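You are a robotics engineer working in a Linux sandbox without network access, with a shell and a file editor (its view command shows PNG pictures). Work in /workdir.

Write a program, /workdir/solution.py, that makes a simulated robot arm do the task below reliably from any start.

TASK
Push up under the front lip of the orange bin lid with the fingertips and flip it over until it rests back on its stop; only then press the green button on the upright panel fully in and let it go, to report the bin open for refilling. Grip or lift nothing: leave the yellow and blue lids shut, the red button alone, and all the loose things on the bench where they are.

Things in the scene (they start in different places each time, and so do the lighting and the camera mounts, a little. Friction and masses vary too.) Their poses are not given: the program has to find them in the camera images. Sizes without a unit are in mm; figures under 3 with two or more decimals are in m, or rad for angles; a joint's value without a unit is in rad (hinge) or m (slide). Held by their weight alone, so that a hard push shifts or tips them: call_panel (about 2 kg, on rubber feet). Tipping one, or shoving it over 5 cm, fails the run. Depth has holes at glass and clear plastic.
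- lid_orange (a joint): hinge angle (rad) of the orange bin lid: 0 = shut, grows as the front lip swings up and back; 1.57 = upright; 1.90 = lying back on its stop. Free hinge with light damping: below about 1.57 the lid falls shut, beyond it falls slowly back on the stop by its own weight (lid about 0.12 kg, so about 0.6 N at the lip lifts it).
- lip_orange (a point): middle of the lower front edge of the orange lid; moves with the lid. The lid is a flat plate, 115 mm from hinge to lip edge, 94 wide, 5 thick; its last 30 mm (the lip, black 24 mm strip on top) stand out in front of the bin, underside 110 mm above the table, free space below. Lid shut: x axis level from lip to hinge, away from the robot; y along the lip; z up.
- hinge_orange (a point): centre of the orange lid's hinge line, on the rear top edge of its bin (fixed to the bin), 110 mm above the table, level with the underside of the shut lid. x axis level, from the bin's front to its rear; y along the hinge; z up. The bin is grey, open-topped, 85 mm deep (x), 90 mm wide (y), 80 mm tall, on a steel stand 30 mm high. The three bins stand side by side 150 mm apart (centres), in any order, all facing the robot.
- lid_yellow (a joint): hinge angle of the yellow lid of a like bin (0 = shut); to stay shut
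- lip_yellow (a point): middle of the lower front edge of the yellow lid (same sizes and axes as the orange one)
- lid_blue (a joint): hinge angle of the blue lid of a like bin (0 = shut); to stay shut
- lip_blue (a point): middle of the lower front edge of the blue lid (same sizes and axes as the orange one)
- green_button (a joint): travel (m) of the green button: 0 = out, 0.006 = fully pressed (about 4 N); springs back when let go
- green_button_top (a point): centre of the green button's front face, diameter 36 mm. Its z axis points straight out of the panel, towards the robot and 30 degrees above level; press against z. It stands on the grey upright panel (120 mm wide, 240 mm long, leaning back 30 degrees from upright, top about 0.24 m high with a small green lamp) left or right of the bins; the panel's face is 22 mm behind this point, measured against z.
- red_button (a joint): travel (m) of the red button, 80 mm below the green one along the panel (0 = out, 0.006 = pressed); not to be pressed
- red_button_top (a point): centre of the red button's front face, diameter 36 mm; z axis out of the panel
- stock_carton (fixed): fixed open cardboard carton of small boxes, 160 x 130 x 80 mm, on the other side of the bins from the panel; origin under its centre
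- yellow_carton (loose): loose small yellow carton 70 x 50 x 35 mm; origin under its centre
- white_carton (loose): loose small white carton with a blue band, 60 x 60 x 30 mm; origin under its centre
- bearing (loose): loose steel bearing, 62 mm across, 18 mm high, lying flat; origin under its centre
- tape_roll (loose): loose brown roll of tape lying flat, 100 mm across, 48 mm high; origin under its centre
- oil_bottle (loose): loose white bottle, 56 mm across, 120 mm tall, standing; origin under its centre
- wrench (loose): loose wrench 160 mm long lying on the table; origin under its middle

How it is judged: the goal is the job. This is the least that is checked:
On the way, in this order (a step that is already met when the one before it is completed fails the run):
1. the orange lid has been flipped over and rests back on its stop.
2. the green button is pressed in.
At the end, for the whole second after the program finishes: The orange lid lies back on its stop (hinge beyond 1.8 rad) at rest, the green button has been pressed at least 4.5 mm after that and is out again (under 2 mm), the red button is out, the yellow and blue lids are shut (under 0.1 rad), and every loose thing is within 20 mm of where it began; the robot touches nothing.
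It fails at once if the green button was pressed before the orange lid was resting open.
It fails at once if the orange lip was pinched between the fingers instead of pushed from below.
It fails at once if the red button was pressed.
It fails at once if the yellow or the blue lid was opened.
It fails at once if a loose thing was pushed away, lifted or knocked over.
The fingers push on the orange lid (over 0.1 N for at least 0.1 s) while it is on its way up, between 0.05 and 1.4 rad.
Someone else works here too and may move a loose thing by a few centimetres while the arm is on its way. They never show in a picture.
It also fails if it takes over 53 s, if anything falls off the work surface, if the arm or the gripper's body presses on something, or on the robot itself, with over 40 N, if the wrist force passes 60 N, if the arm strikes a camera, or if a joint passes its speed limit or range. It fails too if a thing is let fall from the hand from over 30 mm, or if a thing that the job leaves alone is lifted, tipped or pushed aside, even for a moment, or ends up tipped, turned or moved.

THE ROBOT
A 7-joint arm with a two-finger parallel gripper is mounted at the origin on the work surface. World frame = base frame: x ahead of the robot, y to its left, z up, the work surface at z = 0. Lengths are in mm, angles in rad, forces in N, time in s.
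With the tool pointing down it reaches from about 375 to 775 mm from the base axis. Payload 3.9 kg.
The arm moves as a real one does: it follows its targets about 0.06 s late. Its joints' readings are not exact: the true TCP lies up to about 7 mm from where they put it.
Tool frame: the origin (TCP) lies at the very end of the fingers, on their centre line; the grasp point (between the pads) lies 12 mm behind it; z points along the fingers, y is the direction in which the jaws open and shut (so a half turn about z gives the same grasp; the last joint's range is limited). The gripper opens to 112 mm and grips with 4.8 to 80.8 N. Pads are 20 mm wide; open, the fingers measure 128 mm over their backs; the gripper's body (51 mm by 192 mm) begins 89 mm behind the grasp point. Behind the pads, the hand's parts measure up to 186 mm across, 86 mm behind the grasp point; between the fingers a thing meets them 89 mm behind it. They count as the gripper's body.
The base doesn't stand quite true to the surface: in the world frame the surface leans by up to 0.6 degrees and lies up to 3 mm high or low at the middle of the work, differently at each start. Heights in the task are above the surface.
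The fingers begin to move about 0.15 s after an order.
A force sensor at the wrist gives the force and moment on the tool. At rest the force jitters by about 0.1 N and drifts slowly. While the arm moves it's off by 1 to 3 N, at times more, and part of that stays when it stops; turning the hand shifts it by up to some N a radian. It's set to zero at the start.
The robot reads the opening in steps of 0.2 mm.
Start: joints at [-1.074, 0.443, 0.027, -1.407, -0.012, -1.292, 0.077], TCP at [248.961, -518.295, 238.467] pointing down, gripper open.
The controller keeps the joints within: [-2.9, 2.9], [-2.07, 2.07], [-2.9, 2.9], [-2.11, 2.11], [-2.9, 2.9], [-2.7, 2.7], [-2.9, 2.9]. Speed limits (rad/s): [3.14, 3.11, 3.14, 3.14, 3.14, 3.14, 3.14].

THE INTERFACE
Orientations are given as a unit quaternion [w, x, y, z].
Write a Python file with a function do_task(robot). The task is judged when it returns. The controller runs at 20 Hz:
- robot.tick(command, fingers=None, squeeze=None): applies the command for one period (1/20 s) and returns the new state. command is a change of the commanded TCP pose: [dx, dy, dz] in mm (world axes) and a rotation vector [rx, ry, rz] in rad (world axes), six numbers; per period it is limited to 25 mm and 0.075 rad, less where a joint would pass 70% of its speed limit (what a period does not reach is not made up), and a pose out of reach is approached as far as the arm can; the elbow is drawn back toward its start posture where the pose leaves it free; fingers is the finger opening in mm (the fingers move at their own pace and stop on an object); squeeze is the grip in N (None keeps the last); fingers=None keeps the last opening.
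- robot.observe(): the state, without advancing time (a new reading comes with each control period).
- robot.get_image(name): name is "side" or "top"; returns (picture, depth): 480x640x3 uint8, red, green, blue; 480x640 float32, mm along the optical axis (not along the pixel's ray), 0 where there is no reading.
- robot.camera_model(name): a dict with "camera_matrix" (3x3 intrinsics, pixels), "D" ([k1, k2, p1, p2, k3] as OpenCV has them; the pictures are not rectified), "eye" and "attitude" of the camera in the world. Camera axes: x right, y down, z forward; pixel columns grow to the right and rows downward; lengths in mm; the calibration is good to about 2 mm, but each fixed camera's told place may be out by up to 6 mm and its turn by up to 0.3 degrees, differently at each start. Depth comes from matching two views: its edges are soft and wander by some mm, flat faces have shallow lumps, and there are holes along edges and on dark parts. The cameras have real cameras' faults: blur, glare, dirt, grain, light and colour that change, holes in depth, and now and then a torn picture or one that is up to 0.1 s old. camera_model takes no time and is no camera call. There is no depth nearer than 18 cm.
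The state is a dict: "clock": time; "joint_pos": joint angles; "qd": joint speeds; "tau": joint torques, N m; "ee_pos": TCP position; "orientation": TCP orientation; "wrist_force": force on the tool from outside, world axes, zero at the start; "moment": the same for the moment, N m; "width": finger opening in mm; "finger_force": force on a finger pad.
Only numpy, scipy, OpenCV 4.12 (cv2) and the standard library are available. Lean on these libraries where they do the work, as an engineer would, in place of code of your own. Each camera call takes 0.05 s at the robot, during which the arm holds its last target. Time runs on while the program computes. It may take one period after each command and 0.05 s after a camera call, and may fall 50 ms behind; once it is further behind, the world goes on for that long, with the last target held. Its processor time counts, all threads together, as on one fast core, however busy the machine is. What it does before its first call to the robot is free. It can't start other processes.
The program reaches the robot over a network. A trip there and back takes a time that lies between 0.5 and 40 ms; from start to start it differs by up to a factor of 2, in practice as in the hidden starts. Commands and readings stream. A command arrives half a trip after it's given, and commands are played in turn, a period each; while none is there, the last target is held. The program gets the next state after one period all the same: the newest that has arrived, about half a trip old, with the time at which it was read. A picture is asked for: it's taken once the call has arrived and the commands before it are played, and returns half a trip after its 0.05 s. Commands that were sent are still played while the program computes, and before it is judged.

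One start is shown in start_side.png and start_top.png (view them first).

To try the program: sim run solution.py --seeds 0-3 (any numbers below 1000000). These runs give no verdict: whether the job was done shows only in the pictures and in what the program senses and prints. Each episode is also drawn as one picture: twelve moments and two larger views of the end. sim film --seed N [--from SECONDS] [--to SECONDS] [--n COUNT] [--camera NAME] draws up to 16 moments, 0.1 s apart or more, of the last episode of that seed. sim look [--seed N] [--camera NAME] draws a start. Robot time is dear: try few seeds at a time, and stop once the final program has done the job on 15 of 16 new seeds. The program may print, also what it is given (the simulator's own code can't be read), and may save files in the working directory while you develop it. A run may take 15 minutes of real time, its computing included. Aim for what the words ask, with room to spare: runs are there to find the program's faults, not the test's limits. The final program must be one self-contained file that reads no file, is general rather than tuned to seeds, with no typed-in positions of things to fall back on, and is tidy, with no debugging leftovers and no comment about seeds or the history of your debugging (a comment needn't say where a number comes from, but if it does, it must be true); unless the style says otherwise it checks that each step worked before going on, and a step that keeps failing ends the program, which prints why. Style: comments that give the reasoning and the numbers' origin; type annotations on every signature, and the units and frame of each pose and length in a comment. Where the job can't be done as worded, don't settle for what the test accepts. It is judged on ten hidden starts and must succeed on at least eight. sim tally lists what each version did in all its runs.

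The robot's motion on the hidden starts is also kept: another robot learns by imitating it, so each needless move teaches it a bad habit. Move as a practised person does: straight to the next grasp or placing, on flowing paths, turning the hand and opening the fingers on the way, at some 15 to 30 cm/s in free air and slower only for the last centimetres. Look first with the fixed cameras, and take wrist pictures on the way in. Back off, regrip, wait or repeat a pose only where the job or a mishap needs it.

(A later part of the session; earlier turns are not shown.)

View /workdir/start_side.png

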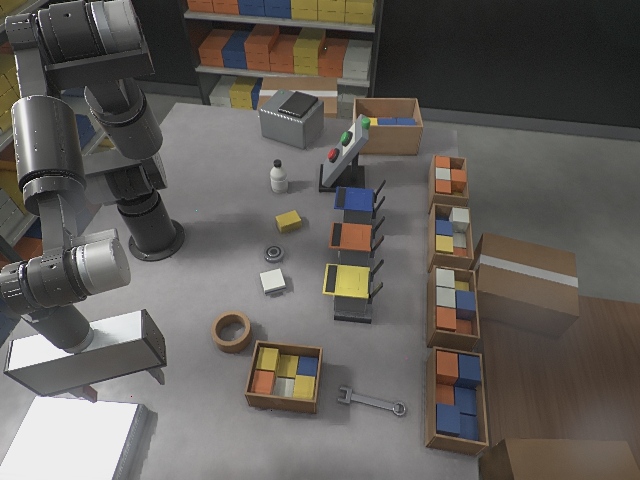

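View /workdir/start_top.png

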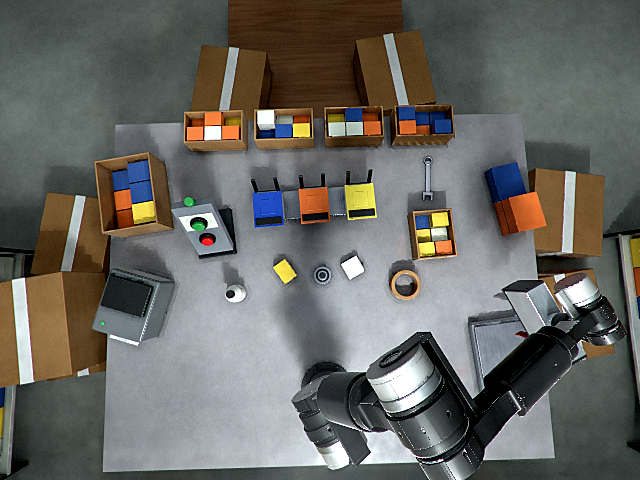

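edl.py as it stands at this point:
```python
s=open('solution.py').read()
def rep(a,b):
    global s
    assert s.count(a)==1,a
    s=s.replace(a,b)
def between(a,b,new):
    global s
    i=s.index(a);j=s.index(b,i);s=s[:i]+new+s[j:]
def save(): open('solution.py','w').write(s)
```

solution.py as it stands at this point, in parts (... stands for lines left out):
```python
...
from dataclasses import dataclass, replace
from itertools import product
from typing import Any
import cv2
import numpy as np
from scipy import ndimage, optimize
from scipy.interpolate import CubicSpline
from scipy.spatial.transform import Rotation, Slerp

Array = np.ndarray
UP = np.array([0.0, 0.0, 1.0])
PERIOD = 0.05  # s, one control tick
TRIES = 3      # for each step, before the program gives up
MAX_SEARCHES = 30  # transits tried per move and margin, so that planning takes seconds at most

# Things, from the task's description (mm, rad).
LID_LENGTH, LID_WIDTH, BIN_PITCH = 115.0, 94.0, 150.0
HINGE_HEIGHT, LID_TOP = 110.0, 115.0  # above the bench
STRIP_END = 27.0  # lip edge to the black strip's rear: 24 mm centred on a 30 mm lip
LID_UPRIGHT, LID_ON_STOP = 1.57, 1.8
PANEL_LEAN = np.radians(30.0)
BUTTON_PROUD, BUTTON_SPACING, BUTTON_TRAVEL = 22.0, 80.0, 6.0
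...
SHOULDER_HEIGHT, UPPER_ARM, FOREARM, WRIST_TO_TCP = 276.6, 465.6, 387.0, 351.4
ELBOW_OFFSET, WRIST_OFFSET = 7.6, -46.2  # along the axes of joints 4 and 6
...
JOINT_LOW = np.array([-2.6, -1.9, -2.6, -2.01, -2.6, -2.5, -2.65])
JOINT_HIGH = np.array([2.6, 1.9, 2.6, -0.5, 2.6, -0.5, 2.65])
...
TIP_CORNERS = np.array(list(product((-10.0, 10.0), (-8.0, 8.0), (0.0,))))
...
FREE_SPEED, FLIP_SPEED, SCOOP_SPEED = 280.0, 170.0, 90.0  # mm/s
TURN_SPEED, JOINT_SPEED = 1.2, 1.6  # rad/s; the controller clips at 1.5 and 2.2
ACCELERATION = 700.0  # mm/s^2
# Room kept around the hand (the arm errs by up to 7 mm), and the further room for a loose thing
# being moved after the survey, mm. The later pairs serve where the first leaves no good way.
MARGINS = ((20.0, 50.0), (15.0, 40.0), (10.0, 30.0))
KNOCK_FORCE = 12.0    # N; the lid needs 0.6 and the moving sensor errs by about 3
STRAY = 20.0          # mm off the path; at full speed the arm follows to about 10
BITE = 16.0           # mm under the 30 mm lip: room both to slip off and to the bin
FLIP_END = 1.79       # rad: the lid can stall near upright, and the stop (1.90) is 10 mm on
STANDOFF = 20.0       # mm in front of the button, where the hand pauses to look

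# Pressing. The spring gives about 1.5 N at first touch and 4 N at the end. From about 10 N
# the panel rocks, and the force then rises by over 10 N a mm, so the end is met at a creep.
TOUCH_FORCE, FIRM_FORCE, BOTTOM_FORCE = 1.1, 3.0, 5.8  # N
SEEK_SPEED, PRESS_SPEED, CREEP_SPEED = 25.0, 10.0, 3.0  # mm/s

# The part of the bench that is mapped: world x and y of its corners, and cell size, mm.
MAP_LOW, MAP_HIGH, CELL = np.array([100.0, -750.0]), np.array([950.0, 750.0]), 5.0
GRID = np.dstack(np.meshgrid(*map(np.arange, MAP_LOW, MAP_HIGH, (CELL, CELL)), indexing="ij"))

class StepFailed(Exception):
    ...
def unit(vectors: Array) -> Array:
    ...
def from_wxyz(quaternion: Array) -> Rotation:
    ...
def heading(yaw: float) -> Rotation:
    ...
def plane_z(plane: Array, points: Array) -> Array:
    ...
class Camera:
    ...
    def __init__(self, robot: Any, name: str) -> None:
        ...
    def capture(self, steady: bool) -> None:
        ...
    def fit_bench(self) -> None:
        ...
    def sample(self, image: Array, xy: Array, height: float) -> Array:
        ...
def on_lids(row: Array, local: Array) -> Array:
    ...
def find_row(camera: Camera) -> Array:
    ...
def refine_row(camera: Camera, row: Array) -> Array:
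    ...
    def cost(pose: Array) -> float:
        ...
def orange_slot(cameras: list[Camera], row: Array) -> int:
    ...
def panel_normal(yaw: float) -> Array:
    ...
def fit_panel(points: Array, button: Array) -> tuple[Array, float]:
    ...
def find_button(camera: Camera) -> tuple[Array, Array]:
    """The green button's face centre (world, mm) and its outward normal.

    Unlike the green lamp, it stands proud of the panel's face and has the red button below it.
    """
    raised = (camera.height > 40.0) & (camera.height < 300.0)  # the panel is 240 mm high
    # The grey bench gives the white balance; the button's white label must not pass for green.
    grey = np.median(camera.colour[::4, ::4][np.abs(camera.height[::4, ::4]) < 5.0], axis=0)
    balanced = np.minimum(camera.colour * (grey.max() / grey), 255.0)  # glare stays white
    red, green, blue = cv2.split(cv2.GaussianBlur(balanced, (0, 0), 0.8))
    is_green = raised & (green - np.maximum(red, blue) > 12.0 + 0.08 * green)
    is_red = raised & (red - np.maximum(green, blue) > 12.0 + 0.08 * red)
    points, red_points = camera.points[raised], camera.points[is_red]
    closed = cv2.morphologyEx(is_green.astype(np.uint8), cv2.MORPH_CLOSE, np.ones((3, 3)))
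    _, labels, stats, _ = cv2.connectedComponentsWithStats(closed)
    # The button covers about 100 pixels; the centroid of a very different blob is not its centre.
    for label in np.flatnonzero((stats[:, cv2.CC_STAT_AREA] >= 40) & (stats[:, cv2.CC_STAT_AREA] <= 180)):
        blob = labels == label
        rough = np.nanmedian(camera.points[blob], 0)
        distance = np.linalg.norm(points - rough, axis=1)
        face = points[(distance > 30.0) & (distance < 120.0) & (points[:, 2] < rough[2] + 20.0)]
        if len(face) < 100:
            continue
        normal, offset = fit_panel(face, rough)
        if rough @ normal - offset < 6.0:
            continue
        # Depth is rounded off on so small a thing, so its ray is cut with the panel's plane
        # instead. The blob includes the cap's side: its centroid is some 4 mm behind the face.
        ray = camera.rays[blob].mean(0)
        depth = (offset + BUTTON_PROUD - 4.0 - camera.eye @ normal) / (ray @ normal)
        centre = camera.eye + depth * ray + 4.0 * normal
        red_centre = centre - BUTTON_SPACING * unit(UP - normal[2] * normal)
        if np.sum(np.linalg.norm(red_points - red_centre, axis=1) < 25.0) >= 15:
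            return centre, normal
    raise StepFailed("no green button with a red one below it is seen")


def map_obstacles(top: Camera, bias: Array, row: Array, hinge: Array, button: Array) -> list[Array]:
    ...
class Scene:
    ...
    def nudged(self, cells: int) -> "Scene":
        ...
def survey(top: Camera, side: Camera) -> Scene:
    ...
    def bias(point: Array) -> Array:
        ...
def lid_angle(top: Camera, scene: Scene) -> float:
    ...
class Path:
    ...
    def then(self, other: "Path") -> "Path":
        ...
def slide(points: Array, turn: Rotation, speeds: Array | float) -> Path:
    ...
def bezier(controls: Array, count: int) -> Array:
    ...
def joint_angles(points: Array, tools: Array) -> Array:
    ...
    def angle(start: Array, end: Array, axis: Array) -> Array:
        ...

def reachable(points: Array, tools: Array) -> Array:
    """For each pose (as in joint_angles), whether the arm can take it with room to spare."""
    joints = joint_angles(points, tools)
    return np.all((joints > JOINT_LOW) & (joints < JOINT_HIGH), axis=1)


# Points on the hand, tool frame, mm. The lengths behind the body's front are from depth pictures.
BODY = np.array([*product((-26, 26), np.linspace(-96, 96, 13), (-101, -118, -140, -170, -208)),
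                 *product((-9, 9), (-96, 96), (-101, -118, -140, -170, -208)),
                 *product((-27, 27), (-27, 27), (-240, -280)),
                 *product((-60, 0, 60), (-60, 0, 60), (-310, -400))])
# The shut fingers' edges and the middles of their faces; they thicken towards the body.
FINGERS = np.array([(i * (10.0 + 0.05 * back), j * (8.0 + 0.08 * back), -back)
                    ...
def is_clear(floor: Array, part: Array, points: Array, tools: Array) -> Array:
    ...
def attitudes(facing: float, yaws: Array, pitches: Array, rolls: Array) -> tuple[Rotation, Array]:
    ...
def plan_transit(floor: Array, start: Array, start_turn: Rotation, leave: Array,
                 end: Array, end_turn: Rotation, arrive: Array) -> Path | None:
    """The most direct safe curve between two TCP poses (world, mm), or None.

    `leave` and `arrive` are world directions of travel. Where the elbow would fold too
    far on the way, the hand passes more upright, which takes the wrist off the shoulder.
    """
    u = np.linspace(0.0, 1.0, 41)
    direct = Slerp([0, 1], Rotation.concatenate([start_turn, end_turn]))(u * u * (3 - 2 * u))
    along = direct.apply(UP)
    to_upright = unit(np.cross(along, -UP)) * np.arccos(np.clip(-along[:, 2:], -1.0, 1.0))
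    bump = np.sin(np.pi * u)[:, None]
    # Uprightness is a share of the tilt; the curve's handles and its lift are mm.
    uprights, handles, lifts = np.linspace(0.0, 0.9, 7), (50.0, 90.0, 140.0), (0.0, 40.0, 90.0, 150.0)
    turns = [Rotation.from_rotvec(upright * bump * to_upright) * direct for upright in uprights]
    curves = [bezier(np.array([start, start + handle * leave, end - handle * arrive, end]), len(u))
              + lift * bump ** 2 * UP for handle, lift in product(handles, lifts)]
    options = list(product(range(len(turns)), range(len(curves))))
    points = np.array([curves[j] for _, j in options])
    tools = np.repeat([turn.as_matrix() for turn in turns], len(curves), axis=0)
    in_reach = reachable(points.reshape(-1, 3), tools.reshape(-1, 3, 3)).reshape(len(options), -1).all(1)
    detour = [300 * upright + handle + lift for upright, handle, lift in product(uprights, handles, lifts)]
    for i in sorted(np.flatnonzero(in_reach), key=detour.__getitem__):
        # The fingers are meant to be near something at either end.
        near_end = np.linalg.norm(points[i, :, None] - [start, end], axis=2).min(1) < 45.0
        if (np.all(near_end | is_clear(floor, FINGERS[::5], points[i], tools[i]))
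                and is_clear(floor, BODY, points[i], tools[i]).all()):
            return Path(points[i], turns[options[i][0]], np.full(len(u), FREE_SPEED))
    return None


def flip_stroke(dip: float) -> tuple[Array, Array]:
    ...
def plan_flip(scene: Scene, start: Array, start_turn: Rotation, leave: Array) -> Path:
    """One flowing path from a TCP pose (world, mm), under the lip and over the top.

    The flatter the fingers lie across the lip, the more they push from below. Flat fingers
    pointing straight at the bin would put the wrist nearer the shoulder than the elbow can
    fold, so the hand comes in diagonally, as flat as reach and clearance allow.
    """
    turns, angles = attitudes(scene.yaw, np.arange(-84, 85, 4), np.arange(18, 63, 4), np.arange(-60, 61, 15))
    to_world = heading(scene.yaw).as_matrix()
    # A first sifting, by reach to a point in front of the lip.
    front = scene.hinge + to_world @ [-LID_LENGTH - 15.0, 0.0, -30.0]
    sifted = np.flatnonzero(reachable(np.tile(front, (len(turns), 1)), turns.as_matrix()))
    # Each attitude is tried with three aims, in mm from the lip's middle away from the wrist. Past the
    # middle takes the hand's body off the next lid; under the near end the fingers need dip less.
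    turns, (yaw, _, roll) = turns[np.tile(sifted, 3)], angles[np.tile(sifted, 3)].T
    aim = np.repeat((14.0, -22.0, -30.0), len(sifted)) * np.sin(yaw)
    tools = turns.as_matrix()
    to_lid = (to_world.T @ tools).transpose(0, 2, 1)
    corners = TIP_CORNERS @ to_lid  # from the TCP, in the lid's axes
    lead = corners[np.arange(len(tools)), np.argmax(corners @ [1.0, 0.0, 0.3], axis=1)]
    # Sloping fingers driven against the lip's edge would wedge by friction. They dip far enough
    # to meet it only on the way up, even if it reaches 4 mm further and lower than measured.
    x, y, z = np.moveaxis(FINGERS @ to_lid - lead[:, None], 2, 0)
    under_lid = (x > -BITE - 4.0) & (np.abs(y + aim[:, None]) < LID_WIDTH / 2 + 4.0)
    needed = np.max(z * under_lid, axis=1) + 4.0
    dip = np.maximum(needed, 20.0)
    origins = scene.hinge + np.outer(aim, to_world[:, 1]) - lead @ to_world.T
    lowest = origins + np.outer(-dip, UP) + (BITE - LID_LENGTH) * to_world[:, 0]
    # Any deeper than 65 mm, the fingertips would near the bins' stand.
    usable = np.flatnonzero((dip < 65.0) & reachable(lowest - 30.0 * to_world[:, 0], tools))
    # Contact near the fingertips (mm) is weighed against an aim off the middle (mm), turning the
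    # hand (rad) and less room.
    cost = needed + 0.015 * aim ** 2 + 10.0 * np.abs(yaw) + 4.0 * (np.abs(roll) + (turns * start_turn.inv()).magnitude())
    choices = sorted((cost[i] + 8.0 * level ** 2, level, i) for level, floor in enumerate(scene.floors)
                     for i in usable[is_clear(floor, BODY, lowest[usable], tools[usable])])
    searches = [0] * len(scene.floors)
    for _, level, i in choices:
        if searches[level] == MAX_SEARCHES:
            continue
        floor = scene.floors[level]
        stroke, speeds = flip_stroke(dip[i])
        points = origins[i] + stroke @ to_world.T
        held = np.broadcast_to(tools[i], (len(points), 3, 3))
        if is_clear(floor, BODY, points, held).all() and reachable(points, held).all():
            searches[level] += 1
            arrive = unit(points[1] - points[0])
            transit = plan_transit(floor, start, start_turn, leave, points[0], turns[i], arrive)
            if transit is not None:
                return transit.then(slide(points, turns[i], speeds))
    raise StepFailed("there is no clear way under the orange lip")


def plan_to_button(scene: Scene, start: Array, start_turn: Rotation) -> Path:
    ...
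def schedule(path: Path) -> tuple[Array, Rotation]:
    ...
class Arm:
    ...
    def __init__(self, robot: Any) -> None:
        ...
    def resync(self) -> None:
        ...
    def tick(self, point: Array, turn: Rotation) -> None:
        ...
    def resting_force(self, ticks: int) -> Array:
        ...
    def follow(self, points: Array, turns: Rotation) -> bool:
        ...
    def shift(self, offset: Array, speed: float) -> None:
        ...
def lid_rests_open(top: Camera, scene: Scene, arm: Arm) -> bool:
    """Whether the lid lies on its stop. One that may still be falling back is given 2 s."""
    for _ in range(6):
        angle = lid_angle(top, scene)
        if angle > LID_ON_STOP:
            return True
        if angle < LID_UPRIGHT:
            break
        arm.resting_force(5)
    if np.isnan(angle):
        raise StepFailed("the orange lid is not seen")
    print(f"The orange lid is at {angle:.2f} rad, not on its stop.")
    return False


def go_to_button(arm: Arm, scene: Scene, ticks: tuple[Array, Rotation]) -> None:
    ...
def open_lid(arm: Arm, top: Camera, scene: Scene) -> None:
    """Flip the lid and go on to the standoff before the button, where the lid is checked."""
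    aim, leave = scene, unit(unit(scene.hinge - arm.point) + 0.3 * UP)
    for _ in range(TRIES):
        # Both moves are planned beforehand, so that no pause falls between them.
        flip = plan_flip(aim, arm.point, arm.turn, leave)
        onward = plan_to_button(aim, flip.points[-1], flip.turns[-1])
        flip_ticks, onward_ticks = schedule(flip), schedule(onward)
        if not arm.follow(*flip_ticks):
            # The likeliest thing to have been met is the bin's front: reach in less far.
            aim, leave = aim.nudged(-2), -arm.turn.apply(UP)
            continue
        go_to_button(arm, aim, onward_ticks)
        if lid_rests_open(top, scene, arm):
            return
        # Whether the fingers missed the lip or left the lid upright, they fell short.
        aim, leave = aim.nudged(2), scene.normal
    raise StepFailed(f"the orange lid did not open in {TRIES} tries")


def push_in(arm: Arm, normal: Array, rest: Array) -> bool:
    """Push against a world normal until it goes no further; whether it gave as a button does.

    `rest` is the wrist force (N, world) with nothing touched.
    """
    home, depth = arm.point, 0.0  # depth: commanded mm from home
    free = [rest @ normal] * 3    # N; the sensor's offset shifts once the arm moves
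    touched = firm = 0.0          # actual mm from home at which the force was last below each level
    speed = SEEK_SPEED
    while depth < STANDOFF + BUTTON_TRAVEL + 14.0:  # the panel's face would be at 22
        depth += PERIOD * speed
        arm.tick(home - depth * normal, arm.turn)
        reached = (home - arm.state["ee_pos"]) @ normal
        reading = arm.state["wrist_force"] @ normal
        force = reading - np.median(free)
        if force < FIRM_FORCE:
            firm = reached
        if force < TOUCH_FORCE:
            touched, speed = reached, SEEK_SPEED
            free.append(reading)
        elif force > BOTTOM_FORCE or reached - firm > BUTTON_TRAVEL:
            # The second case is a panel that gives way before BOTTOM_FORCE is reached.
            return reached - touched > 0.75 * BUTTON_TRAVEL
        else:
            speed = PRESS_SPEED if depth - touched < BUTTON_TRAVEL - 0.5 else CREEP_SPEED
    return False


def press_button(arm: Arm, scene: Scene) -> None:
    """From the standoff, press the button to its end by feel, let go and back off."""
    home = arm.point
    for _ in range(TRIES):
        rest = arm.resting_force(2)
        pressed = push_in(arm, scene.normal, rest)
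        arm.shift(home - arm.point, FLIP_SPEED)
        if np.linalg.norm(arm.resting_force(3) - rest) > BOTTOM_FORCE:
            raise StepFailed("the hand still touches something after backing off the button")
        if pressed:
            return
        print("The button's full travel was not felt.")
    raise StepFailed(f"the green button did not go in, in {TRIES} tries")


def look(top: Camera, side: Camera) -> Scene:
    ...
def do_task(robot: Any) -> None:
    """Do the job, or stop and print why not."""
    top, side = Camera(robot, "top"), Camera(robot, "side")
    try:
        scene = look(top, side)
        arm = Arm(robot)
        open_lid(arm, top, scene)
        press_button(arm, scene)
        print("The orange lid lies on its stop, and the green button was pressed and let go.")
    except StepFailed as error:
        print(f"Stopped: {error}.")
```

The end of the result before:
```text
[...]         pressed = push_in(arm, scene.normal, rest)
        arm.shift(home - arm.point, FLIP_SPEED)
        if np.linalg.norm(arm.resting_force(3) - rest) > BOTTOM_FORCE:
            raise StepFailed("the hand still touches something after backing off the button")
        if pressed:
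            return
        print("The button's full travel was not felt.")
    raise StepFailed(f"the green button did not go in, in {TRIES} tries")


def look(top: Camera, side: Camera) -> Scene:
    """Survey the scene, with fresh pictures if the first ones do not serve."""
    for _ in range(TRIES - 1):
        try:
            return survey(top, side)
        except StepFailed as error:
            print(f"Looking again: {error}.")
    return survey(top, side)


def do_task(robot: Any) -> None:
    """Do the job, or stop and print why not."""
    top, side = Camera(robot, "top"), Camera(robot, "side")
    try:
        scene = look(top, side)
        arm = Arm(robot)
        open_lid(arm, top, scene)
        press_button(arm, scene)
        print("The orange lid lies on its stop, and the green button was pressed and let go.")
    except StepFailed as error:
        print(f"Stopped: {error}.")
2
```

```bash
cd /workdir; cat > ed.py <<'E'
from edl import *
between("# Pressing.","TOUCH_FORCE,",'''# Pressing. The spring gives about 1.5 N at first touch and 4 N at the end. Past the end the force
# rises by over 10 N a mm, and from about 10 N the panel rocks, so the end is met at a creep.
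''')
rep("BUTTON_TRAVEL - 0.5","BUTTON_TRAVEL - 1.0")
rep("room both to slip off and to the bin","about as far from its edge as from the bin")
rep("The lengths behind the body's front are from depth pictures.","The body's length and the wrist are estimated from pictures.")
rep("    cost = needed + 0.015 * aim ** 2 + 10.0 * np.abs(yaw) + 4.0 * (np.abs(roll) + (turns * start_turn.inv()).magnitude())","    swing = (turns * start_turn.inv()).magnitude()\n    cost = needed + 0.015 * aim ** 2 + 10.0 * np.abs(yaw) + 4.0 * (np.abs(roll) + swing)")
rep("        if angle > LID_ON_STOP:\n",'        if angle > LID_ON_STOP:\n            print(f"The orange lid lies on its stop, at {angle:.2f} rad.")\n')
rep("rest: Array) -> bool:","rest: Array) -> float:")
rep("until it goes no further; whether it gave as a button does.","until it goes no further; how far it gave, mm.")
rep("return reached - touched > 0.75 * BUTTON_TRAVEL","return float(reached - touched)")
rep("else CREEP_SPEED\n    return False","else CREEP_SPEED\n    return 0.0")
rep("pressed = push_in","travel = push_in")
rep('''        if pressed:
            return
        print("The button's full travel was not felt.")''','''        if travel > 0.75 * BUTTON_TRAVEL:
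            print(f"The green button gave {travel:.1f} mm to its end, and was let go.")
            return
        print(f"Only {travel:.1f} mm of the button's travel was felt.")''')
rep('        print("The orange lid lies on its stop, and the green button was pressed and let go.")\n','')
rep("# the panel's face would be at 22","# mm; stops short of the panel's face")
rep("        if rough @ normal - offset < 6.0:","        if rough @ normal - offset < 6.0:  # mm; the lamp reads about -5, the button 18")
rep("PERIOD = 0.05  # s","PERIOD = 0.05      # s");rep("TRIES = 3      #","TRIES = 3          #")
rep("        # Whether the fingers missed the lip or left the lid upright, they fell short.","        # Whether the fingers missed the lip or left the lid upright, they fell short: 10 mm on.")
rep("reach in less far.","reach in 10 mm less far.")
rep("        near_end = np.linalg.norm(points[i, :, None]","        near_end = np.linalg.norm(points[i, :, None]")
save()
E
python3 ed.py; awk 'length>110{print FNR": "$0}' solution.py; sed -n '/^def map_obstacles/,/^def flip_stroke/p' solution.py
```

```text
411:                     for back in np.arange(0.0, 81.0, 3.0) for i, j in product((-1, 0, 1), repeat=2) if i or j])
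def map_obstacles(top: Camera, bias: Array, row: Array, hinge: Array, button: Array) -> list[Array]:
    """For each of the MARGINS, a "floor" on GRID: the lowest world z (mm) open to the hand.

    `bias` (mm) corrects the camera's points; the orange hinge and the button are world, mm.
    """
    # Only the arm stands higher than the panel. It is cut out with its fingers and soft edges.
    arm = cv2.dilate((top.height > 290.0).astype(np.uint8), np.ones((25, 25))) > 0
    points = top.points[~arm] + bias
    cells = np.round((points[:, :2] - MAP_LOW) / CELL)
    mapped = np.all((cells >= 0) & (cells < GRID.shape[:2]), axis=1)
    tops = np.zeros(GRID.shape[:2])
    np.maximum.at(tops, tuple(cells[mapped].astype(int).T), points[mapped, 2])
    axes = heading(row[2]).as_matrix()[:2, :2]
    x, y = np.moveaxis((GRID - row[:2]) @ axes, 2, 0)
    by_lids = (np.abs(x) < LID_LENGTH / 2 + 20.0) & (np.abs(y) < BIN_PITCH + LID_WIDTH / 2 + 20.0)
    by_stops = (np.abs(x - LID_LENGTH / 2 - 30.0) < 35.0) & (np.abs(y) < BIN_PITCH + LID_WIDTH / 2 + 20.0)
    by_panel = np.linalg.norm(GRID - button[:2], axis=2) < 115.0
    # The hand works closest to the lids, so they are drawn to size instead of with soft edges.
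    from_middle = np.abs(np.abs(np.abs(y) - BIN_PITCH / 2) - BIN_PITCH / 2)
    lids = by_lids & (np.abs(x) < LID_LENGTH / 2) & (from_middle < LID_WIDTH / 2)
    # Once it is past upright, the orange lid stands over the strip just behind its hinge.
    behind, aside = np.moveaxis((GRID - hinge[:2]) @ axes, 2, 0)
    opened = (np.abs(behind - 20.0) < 20.0) & (np.abs(aside) < LID_WIDTH / 2)
    fixed = np.max([tops * (by_stops | by_panel), lids * (hinge[2] + LID_TOP - HINGE_HEIGHT),
                    opened * (hinge[2] + LID_LENGTH)], axis=0)
    loose = tops * ~(by_lids | by_stops | by_panel)
    floors = []
    for room, shift in MARGINS:
        disc = cv2.getStructuringElement(cv2.MORPH_ELLIPSE, (2 * int(shift / CELL) + 1,) * 2)
        span = np.arange(-room, room + 1.0, CELL)
        ball = room ** 2 - span[:, None] ** 2 - span ** 2
        floors.append(ndimage.grey_dilation(np.maximum(fixed, cv2.dilate(loose, disc)),
                                            footprint=ball >= 0, structure=np.sqrt(np.abs(ball))))
    return floors


@dataclass
class Scene:
    """What the survey found, in the world frame."""
    hinge: Array         # mm, middle of the orange lid's hinge line
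    yaw: float           # rad, direction from its lip to its hinge
    button: Array        # mm, centre of the green button's face
    normal: Array        # unit vector out of the panel
    floors: list[Array]  # mm, see map_obstacles
    bias: Array          # mm, to add to the top camera's points near the bins

    def nudged(self, cells: int) -> "Scene":
        """The scene with the hinge and the obstacles moved by some map cells along world x."""
        return replace(self, hinge=self.hinge + [cells * CELL, 0.0, 0.0],
                       floors=[np.roll(floor, cells, axis=0) for floor in self.floors])


def survey(top: Camera, side: Camera) -> Scene:
    """Measure the scene from both cameras."""
    for camera in (top, side):
        camera.capture(steady=True)
        camera.fit_bench()
    rough = find_row(top)
    top_row = refine_row(top, rough)
    side_row = refine_row(side, top_row)
    if np.linalg.norm(top_row[:2] - rough[:2]) > 15.0:
        raise StepFailed("colour and depth disagree about the lids")
    # The cameras' mounting errors are independent, so their mean is the better estimate,
    # unless they differ by more than those errors allow (glare, or the panel in the way).
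    agree = np.linalg.norm(side_row[:2] - top_row[:2]) < 20.0 and abs(side_row[2] - top_row[2]) < 0.04
    row = (top_row + side_row) / 2 if agree else top_row
    # The bench lies within 3 mm of z = 0, and the cameras err by as much: meet halfway.
    bench = (top.bench + side.bench) / 2
    bench[2] -= plane_z(bench, row) / 2

    def bias(point: Array) -> Array:
        return np.r_[row[:2] - top_row[:2], plane_z(bench - top.bench, point)]

    hinge = on_lids(row, np.array([[LID_LENGTH / 2, 0.0]]))[orange_slot([top, side], row), 0]
    hinge = np.r_[hinge, plane_z(bench, hinge) + HINGE_HEIGHT]
    button, normal = find_button(top)
    button += bias(button)
    floors = map_obstacles(top, bias(row), row, hinge, button)
    return Scene(hinge, row[2], button, normal, floors, bias(hinge))


def lid_angle(top: Camera, scene: Scene) -> float:
    """The orange lid's hinge angle (rad) in a fresh picture; NaN if it is not seen."""
    top.capture(steady=False)
    points = top.points.reshape(-1, 3) + (scene.bias - scene.hinge)
    points = points[points[:, 2] > -10.0]
    x, y, z = heading(-scene.yaw).apply(points).T
    # The lid's middle: between the two rods of its stop, clear of the hinge and the soft edge.
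    middle = (np.abs(y) < 22.0) & (np.abs(np.hypot(x, z) - 75.0) < 25.0)
    return float(np.median(np.arctan2(z, -x)[middle])) if middle.sum() >= 20 else np.nan


# ------------------------------------------------------------------ planning

@dataclass
class Path:
    """Closely spaced TCP poses."""
    points: Array    # N x 3, world, mm
    turns: Rotation  # N, tool to world
    speeds: Array    # N, the most that is allowed, mm/s

    def then(self, other: "Path") -> "Path":
        """This path followed by one that starts where it ends."""
        return Path(np.vstack([self.points, other.points[1:]]),
                    Rotation.concatenate([self.turns, other.turns[1:]]),
                    np.r_[self.speeds, other.speeds[1:]])


def slide(points: Array, turn: Rotation, speeds: Array | float) -> Path:
    """A path through world points (mm) at one tool attitude; speeds in mm/s."""
    count = len(points)
    return Path(points, Rotation.from_quat(np.tile(turn.as_quat(), (count, 1))), np.full(count, speeds))


def bezier(controls: Array, count: int) -> Array:
    """Points on the cubic curve with four control points, in their frame and unit."""
    u = np.linspace(0.0, 1.0, count)[:, None]
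    return np.hstack([(1 - u) ** 3, 3 * u * (1 - u) ** 2, 3 * u ** 2 * (1 - u), u ** 3]) @ controls


def joint_angles(points: Array, tools: Array) -> Array:
    """Joint angles (rad, N x 7) for TCP points (world, mm) and tool-to-world matrices.

    Joint 3 is taken as zero, near which the controller holds it. The wrist's sideways
    offset depends on the answer, so a few rounds of the two-link solution settle it.
    """
    along = tools[:, :, 2]
    wrist_axis = np.zeros_like(points)
    for _ in range(5):
        wrist = points - WRIST_TO_TCP * along - WRIST_OFFSET * wrist_axis - SHOULDER_HEIGHT * UP
        radius = np.hypot(wrist[:, 0], wrist[:, 1])
        base = np.arctan2(wrist[:, 1], wrist[:, 0]) - np.arctan2(ELBOW_OFFSET, radius)
        cosine = (radius ** 2 + wrist[:, 2] ** 2 - UPPER_ARM ** 2 - FOREARM ** 2) / (2 * UPPER_ARM * FOREARM)
        elbow = np.arccos(np.clip(cosine, -1.0, 1.0))
        shoulder = np.arctan2(radius, wrist[:, 2]) - np.arctan2(
            FOREARM * np.sin(elbow), UPPER_ARM + FOREARM * np.cos(elbow))
        lean = shoulder + elbow
        forearm = np.c_[np.sin(lean) * np.cos(base), np.sin(lean) * np.sin(base), np.cos(lean)]
        wrist_axis = unit(np.cross(forearm, along))
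    elbow_axis = np.c_[-np.sin(base), np.cos(base), np.zeros_like(base)]

    def angle(start: Array, end: Array, axis: Array) -> Array:
        return np.arctan2(np.sum(np.cross(start, end) * axis, 1), np.sum(start * end, 1))

    return np.c_[base, shoulder, np.zeros_like(base), -elbow, angle(elbow_axis, wrist_axis, forearm),
                 -angle(forearm, along, wrist_axis), angle(wrist_axis, -tools[:, :, 1], along)]


def reachable(points: Array, tools: Array) -> Array:
    """For each pose (as in joint_angles), whether the arm can take it with room to spare."""
    joints = joint_angles(points, tools)
    return np.all((joints > JOINT_LOW) & (joints < JOINT_HIGH), axis=1)


# Points on the hand, tool frame, mm. The body's length and the wrist are estimated from pictures.
BODY = np.array([*product((-26, 26), np.linspace(-96, 96, 13), (-101, -118, -140, -170, -208)),
                 *product((-9, 9), (-96, 96), (-101, -118, -140, -170, -208)),
                 *product((-27, 27), (-27, 27), (-240, -280)),
                 *product((-60, 0, 60), (-60, 0, 60), (-310, -400))])
# The shut fingers' edges and the middles of their faces; they thicken towards the body.
FINGERS = np.array([(i * (10.0 + 0.05 * back), j * (8.0 + 0.08 * back), -back)
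                    for back in np.arange(0.0, 81.0, 3.0) for i, j in product((-1, 0, 1), repeat=2) if i or j])


def is_clear(floor: Array, part: Array, points: Array, tools: Array) -> Array:
    """For each pose (as in joint_angles), whether a part of the hand stays above the floor."""
    world = points[:, None] + part @ tools.transpose(0, 2, 1)
    cells = np.clip(np.round((world[..., :2] - MAP_LOW) / CELL).astype(int), 0, np.array(GRID.shape[:2]) - 1)
    return np.all(world[..., 2] > floor[cells[..., 0], cells[..., 1]], axis=1)


def attitudes(facing: float, yaws: Array, pitches: Array, rolls: Array) -> tuple[Rotation, Array]:
    """All tool attitudes, and their angles (rad), from lists of angles in degrees.

    Yaw counts from the world heading `facing` (rad), pitch down from level, and roll
    about the fingers from a level body. Each roll comes with its half turn as well.
    """
    angles = np.radians(list(product(yaws, pitches, rolls, (0, 180))))
    euler = np.c_[facing + angles[:, 0], np.pi / 2 + angles[:, 1], angles[:, 2] + angles[:, 3]]
    return Rotation.from_euler("ZYZ", euler), angles[:, :3]


def plan_transit(floor: Array, start: Array, start_turn: Rotation, leave: Array,
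                 end: Array, end_turn: Rotation, arrive: Array) -> Path | None:
    """The most direct safe curve between two TCP poses (world, mm), or None.

    `leave` and `arrive` are world directions of travel. Where the elbow would fold too
    far on the way, the hand passes more upright, which takes the wrist off the shoulder.
    """
    u = np.linspace(0.0, 1.0, 41)
    direct = Slerp([0, 1], Rotation.concatenate([start_turn, end_turn]))(u * u * (3 - 2 * u))
    along = direct.apply(UP)
    to_upright = unit(np.cross(along, -UP)) * np.arccos(np.clip(-along[:, 2:], -1.0, 1.0))
    bump = np.sin(np.pi * u)[:, None]
    # Uprightness is a share of the tilt; the curve's handles and its lift are mm.
    uprights, handles, lifts = np.linspace(0.0, 0.9, 7), (50.0, 90.0, 140.0), (0.0, 40.0, 90.0, 150.0)
    turns = [Rotation.from_rotvec(upright * bump * to_upright) * direct for upright in uprights]
    curves = [bezier(np.array([start, start + handle * leave, end - handle * arrive, end]), len(u))
              + lift * bump ** 2 * UP for handle, lift in product(handles, lifts)]
    options = list(product(range(len(turns)), range(len(curves))))
    points = np.array([curves[j] for _, j in options])
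    tools = np.repeat([turn.as_matrix() for turn in turns], len(curves), axis=0)
    in_reach = reachable(points.reshape(-1, 3), tools.reshape(-1, 3, 3)).reshape(len(options), -1).all(1)
    detour = [300 * upright + handle + lift for upright, handle, lift in product(uprights, handles, lifts)]
    for i in sorted(np.flatnonzero(in_reach), key=detour.__getitem__):
        # The fingers are meant to be near something at either end.
        near_end = np.linalg.norm(points[i, :, None] - [start, end], axis=2).min(1) < 45.0
        if (np.all(near_end | is_clear(floor, FINGERS[::5], points[i], tools[i]))
                and is_clear(floor, BODY, points[i], tools[i]).all()):
            return Path(points[i], turns[options[i][0]], np.full(len(u), FREE_SPEED))
    return None


def flip_stroke(dip: float) -> tuple[Array, Array]:
```

```bash
cd /workdir; cat > ed.py <<'E'
from edl import *
rep("81.0, 3.0) for i, j in","81.0, 3.0)\n                    for i, j in")
rep("""    Joint 3 is taken as zero, near which the controller holds it. The wrist's sideways
    offset depends on the answer, so a few rounds of the two-link solution settle it.""","""    Joint 3 is taken as zero; the controller keeps it within about 0.4 of that. The wrist's
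    sideways offset depends on the answer, so a few rounds of the two-link solution settle it.""")
rep("    loose = tops * ~","    # Whatever is neither bins nor panel may be moved, so it is spread by the margin's shift.\n    loose = tops * ~")
save()
E
python3 ed.py; sim run solution.py --seeds 100-107
```

```text
seed 100: ran (11.25 s, 0.47 s of it while the program computed)
  peaks (forces smoothed over 0.04 s; joint_speed as a share of its limit): {'wrist_N': 9.5, 'joint_speed': 0.21}
  printed:
    The orange lid lies on its stop, at 1.91 rad.
    The green button gave 5.9 mm to its end, and was let go.
seed 101: ran (13.47 s, 0.52 s of it while the program computed)
  peaks (forces smoothed over 0.04 s; joint_speed as a share of its limit): {'wrist_N': 7.77, 'joint_speed': 0.54}
  printed:
    The orange lid lies on its stop, at 1.87 rad.
    The green button gave 6.6 mm to its end, and was let go.
seed 102: ran (11.33 s, 0.43 s of it while the program computed)
  peaks (forces smoothed over 0.04 s; joint_speed as a share of its limit): {'wrist_N': 8.24, 'joint_speed': 0.31}
  printed:
    The orange lid lies on its stop, at 1.91 rad.
    The green button gave 6.8 mm to its end, and was let go.
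seed 103: ran (12.07 s, 0.5 s of it while the program computed)
  peaks (forces smoothed over 0.04 s; joint_speed as a share of its limit): {'wrist_N': 7.39, 'joint_speed': 0.46}
  printed:
    The orange lid lies on its stop, at 1.90 rad.
    The green button gave 6.5 mm to its end, and was let go.
seed 104: ran (12.06 s, 0.49 s of it while the program computed)
  peaks (forces smoothed over 0.04 s; joint_speed as a share of its limit): {'wrist_N': 7.26, 'joint_speed': 0.42}
  printed:
    The orange lid lies on its stop, at 1.89 rad.
    The green button gave 5.3 mm to its end, and was let go.
seed 105: ran (13.47 s, 0.5 s of it while the program computed)
  peaks (forces smoothed over 0.04 s; joint_speed as a share of its limit): {'wrist_N': 8.12, 'joint_speed': 0.52}
  printed:
    The orange lid lies on its stop, at 1.90 rad.
    The green button gave 7.0 mm to its end, and was let go.
seed 106: ran (11.22 s, 0.42 s of it while the program computed)
  peaks (forces smoothed over 0.04 s; joint_speed as a share of its limit): {'wrist_N': 7.49, 'joint_speed': 0.34}
  printed:
    The orange lid lies on its stop, at 1.89 rad.
    The green button gave 7.3 mm to its end, and was let go.
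seed 107: ran (11.8 s, 0.33 s of it while the program computed)
  peaks (forces smoothed over 0.04 s; joint_speed as a share of its limit): {'wrist_N': 7.45, 'joint_speed': 0.2}
  printed:
    The orange lid lies on its stop, at 1.90 rad.
    The green button gave 7.7 mm to its end, and was let go.
seed 100 drawn, picture: /workdir/pics/film_31_100.png
seed 101 drawn, picture: /workdir/pics/film_31_101.png
seed 102 drawn, picture: /workdir/pics/film_31_102.png
seed 103 drawn, picture: /workdir/pics/film_31_103.png
seed 104 drawn, picture: /workdir/pics/film_31_104.png
seed 105 drawn, picture: /workdir/pics/film_31_105.png
seed 106 drawn, picture: /workdir/pics/film_31_106.png
seed 107 drawn, picture: /workdir/pics/film_31_107.png
8 run
```

```bash
cd /workdir; sim run solution.py --seeds 108-115 | grep -v drawn; sim tally | tail -3; python3 - <<'E'
import cv2,glob,numpy as np
L=[]
for s in range(100,116):
    im=cv2.imread(sorted(glob.glob(f'pics/film_*_{s}.png'))[-1]);c=cv2.resize(im[790:1000,110:480],None,fx=1.25,fy=1.25);cv2.putText(c,str(s),(5,20),0,.7,(0,255,255),2);L.append(c)
cv2.imwrite('a.png',np.vstack([np.hstack(L[i:i+4]) for i in range(0,16,4)]))
E
```

View /workdir/a.png

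View /workdir/pics/film_31_101.png

```text
seed 108: ran (10.72 s, 0.5 s of it while the program computed)
  peaks (forces smoothed over 0.04 s; joint_speed as a share of its limit): {'wrist_N': 7.83, 'joint_speed': 0.33}
  printed:
    The orange lid lies on its stop, at 1.88 rad.
    The green button gave 7.1 mm to its end, and was let go.
seed 109: ran (10.46 s, 0.41 s of it while the program computed)
  peaks (forces smoothed over 0.04 s; joint_speed as a share of its limit): {'wrist_N': 8.67, 'joint_speed': 0.28}
  printed:
    The orange lid lies on its stop, at 1.91 rad.
    The green button gave 5.9 mm to its end, and was let go.
seed 110: ran (12.02 s, 0.46 s of it while the program computed)
  peaks (forces smoothed over 0.04 s; joint_speed as a share of its limit): {'wrist_N': 6.79, 'joint_speed': 0.54}
  printed:
    The orange lid lies on its stop, at 1.90 rad.
    The green button gave 6.6 mm to its end, and was let go.
seed 111: ran (13.02 s, 0.42 s of it while the program computed)
  peaks (forces smoothed over 0.04 s; joint_speed as a share of its limit): {'wrist_N': 8.92, 'joint_speed': 0.52}
  printed:
    The orange lid lies on its stop, at 1.91 rad.
    The green button gave 6.9 mm to its end, and was let go.
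seed 112: ran (11.83 s, 0.42 s of it while the program computed)
  peaks (forces smoothed over 0.04 s; joint_speed as a share of its limit): {'wrist_N': 9.87, 'joint_speed': 0.43}
  printed:
    The orange lid lies on its stop, at 1.88 rad.
    The green button gave 6.3 mm to its end, and was let go.
seed 113: ran (11.65 s, 0.46 s of it while the program computed)
  peaks (forces smoothed over 0.04 s; joint_speed as a share of its limit): {'wrist_N': 7.11, 'joint_speed': 0.51}
  printed:
    The orange lid lies on its stop, at 1.92 rad.
    The green button gave 6.7 mm to its end, and was let go.
seed 114: ran (11.8 s, 0.45 s of it while the program computed)
  peaks (forces smoothed over 0.04 s; joint_speed as a share of its limit): {'wrist_N': 7.66, 'joint_speed': 0.54}
  printed:
    The orange lid lies on its stop, at 1.89 rad.
    The green button gave 6.7 mm to its end, and was let go.
seed 115: ran (13.45 s, 0.41 s of it while the program computed)
  peaks (forces smoothed over 0.04 s; joint_speed as a share of its limit): {'wrist_N': 6.63, 'joint_speed': 0.52}
  printed:
    The orange lid lies on its stop, at 1.91 rad.
    The green button gave 7.3 mm to its end, and was let go.
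8 run
version 8, inj_miss.py: 1 runs, on seeds 9; peak wrist force 7 N, highest fall 0 mm, largest shift of a thing to be left alone 0 mm
version 9, inj_hit.py: 1 runs, on seeds 8; peak wrist force 12 N, highest fall 0 mm, largest shift of a thing to be left alone 0 mm
version 10, solution.py as it stands: 16 runs, on seeds 100-115; peak wrist force 10 N, highest fall 0 mm, largest shift of a thing to be left alone 0 mm
```

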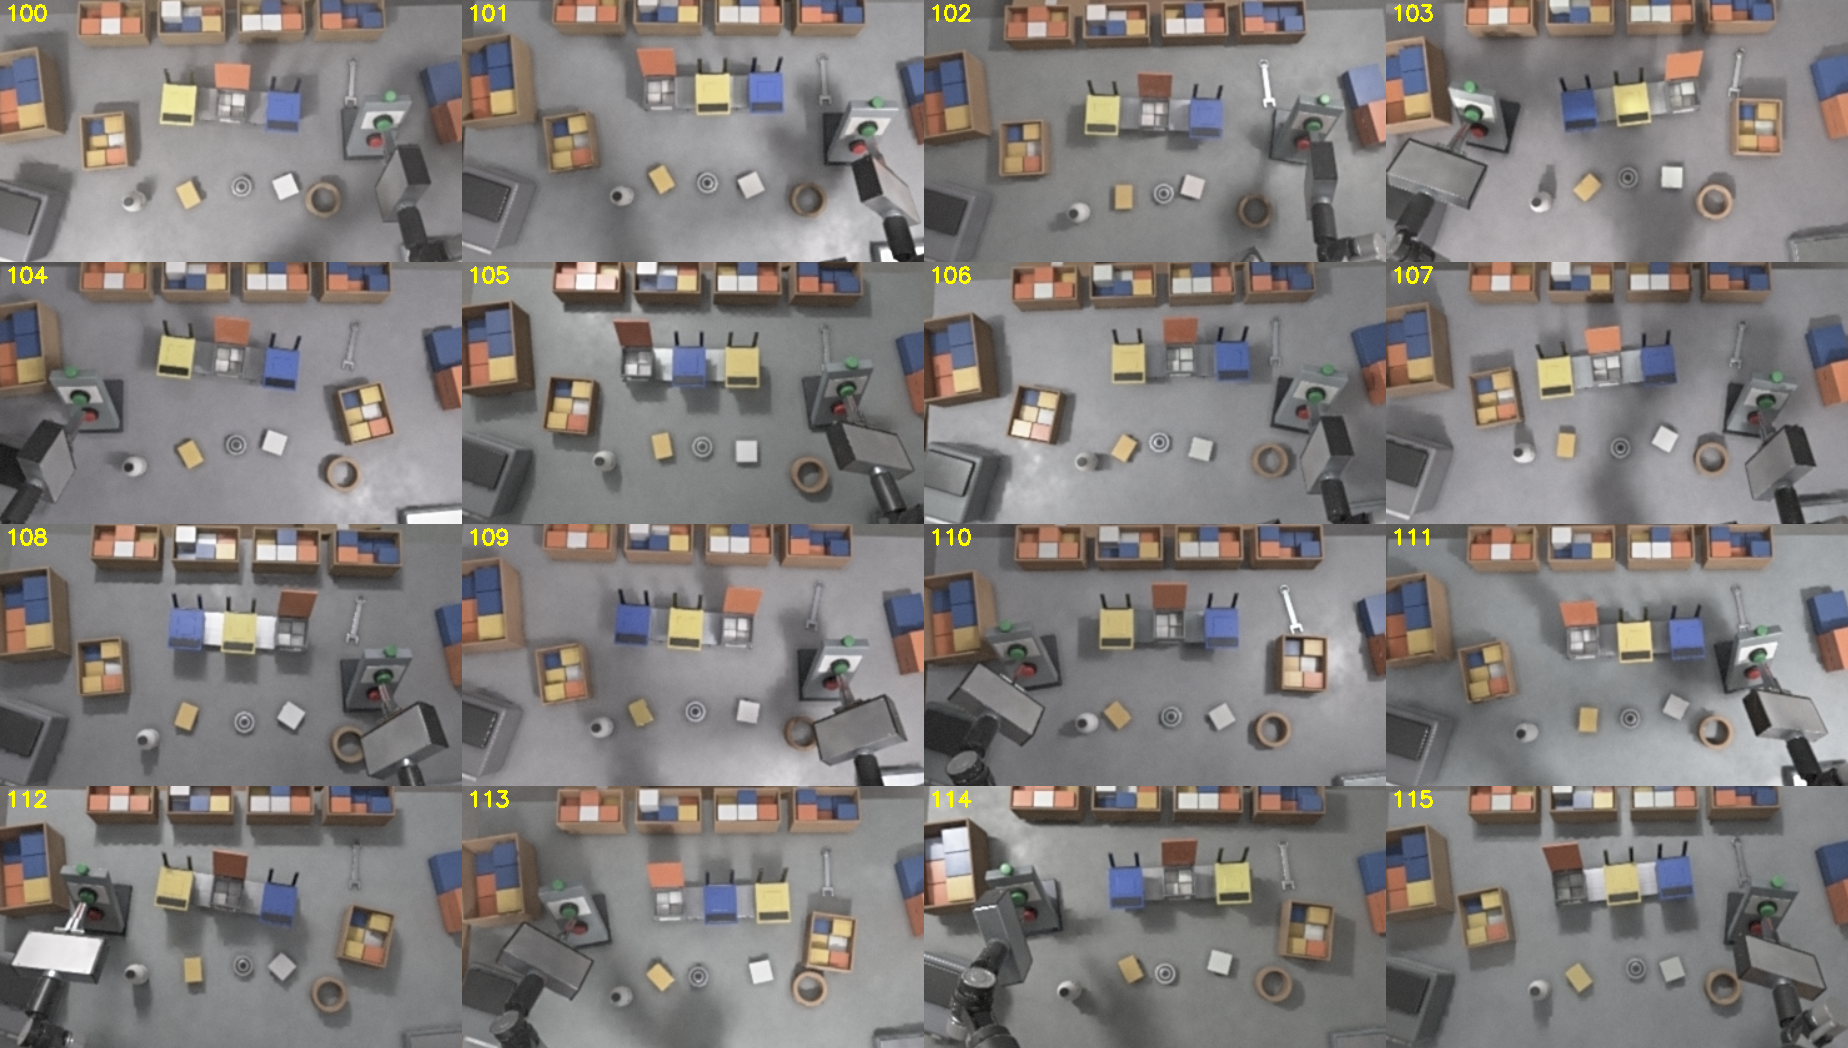

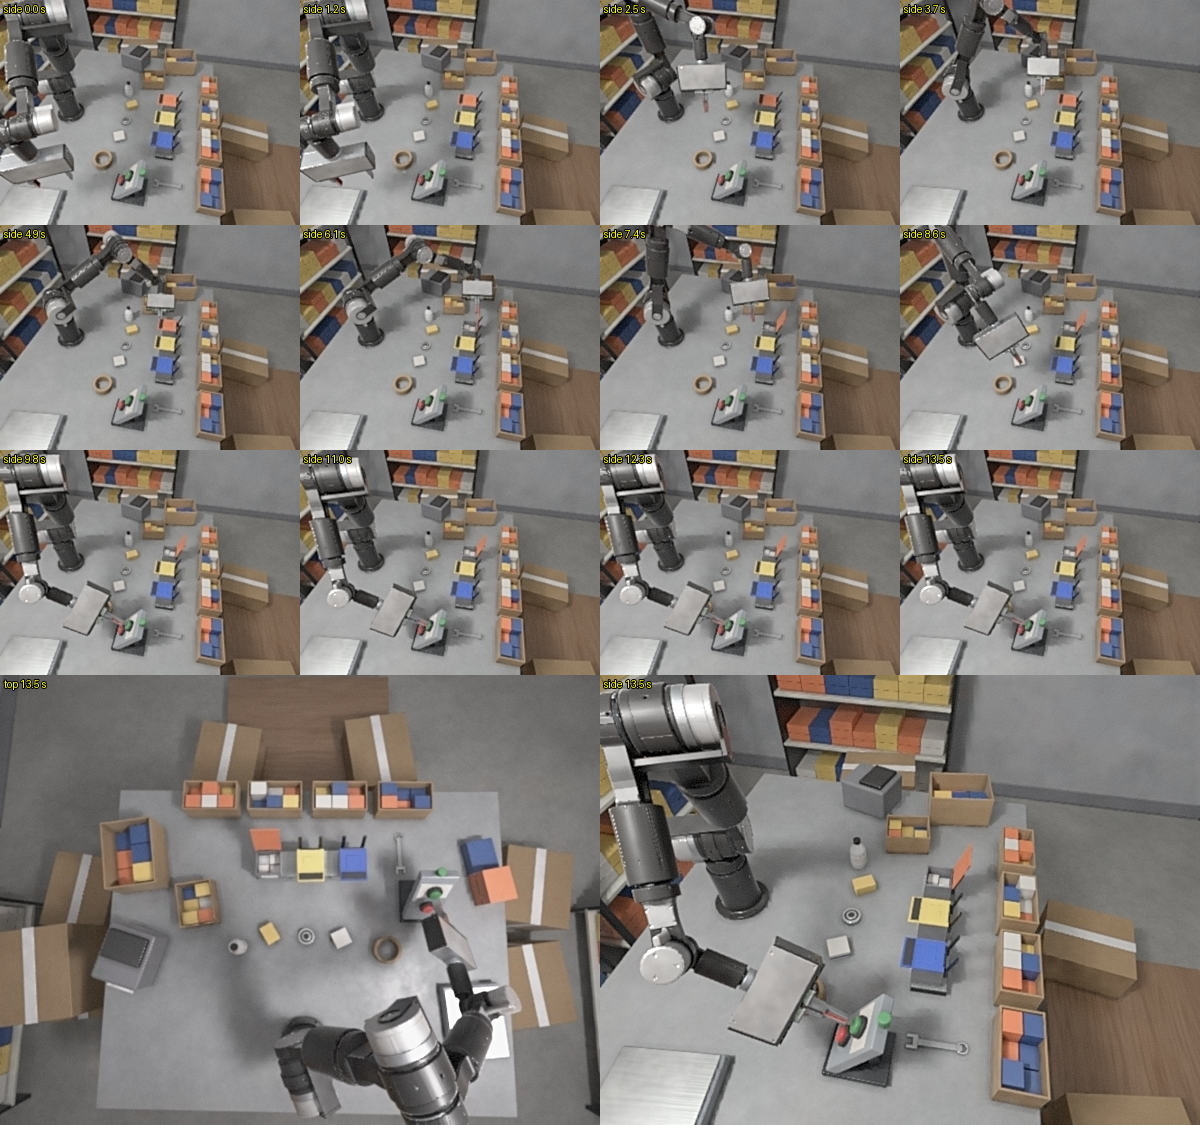

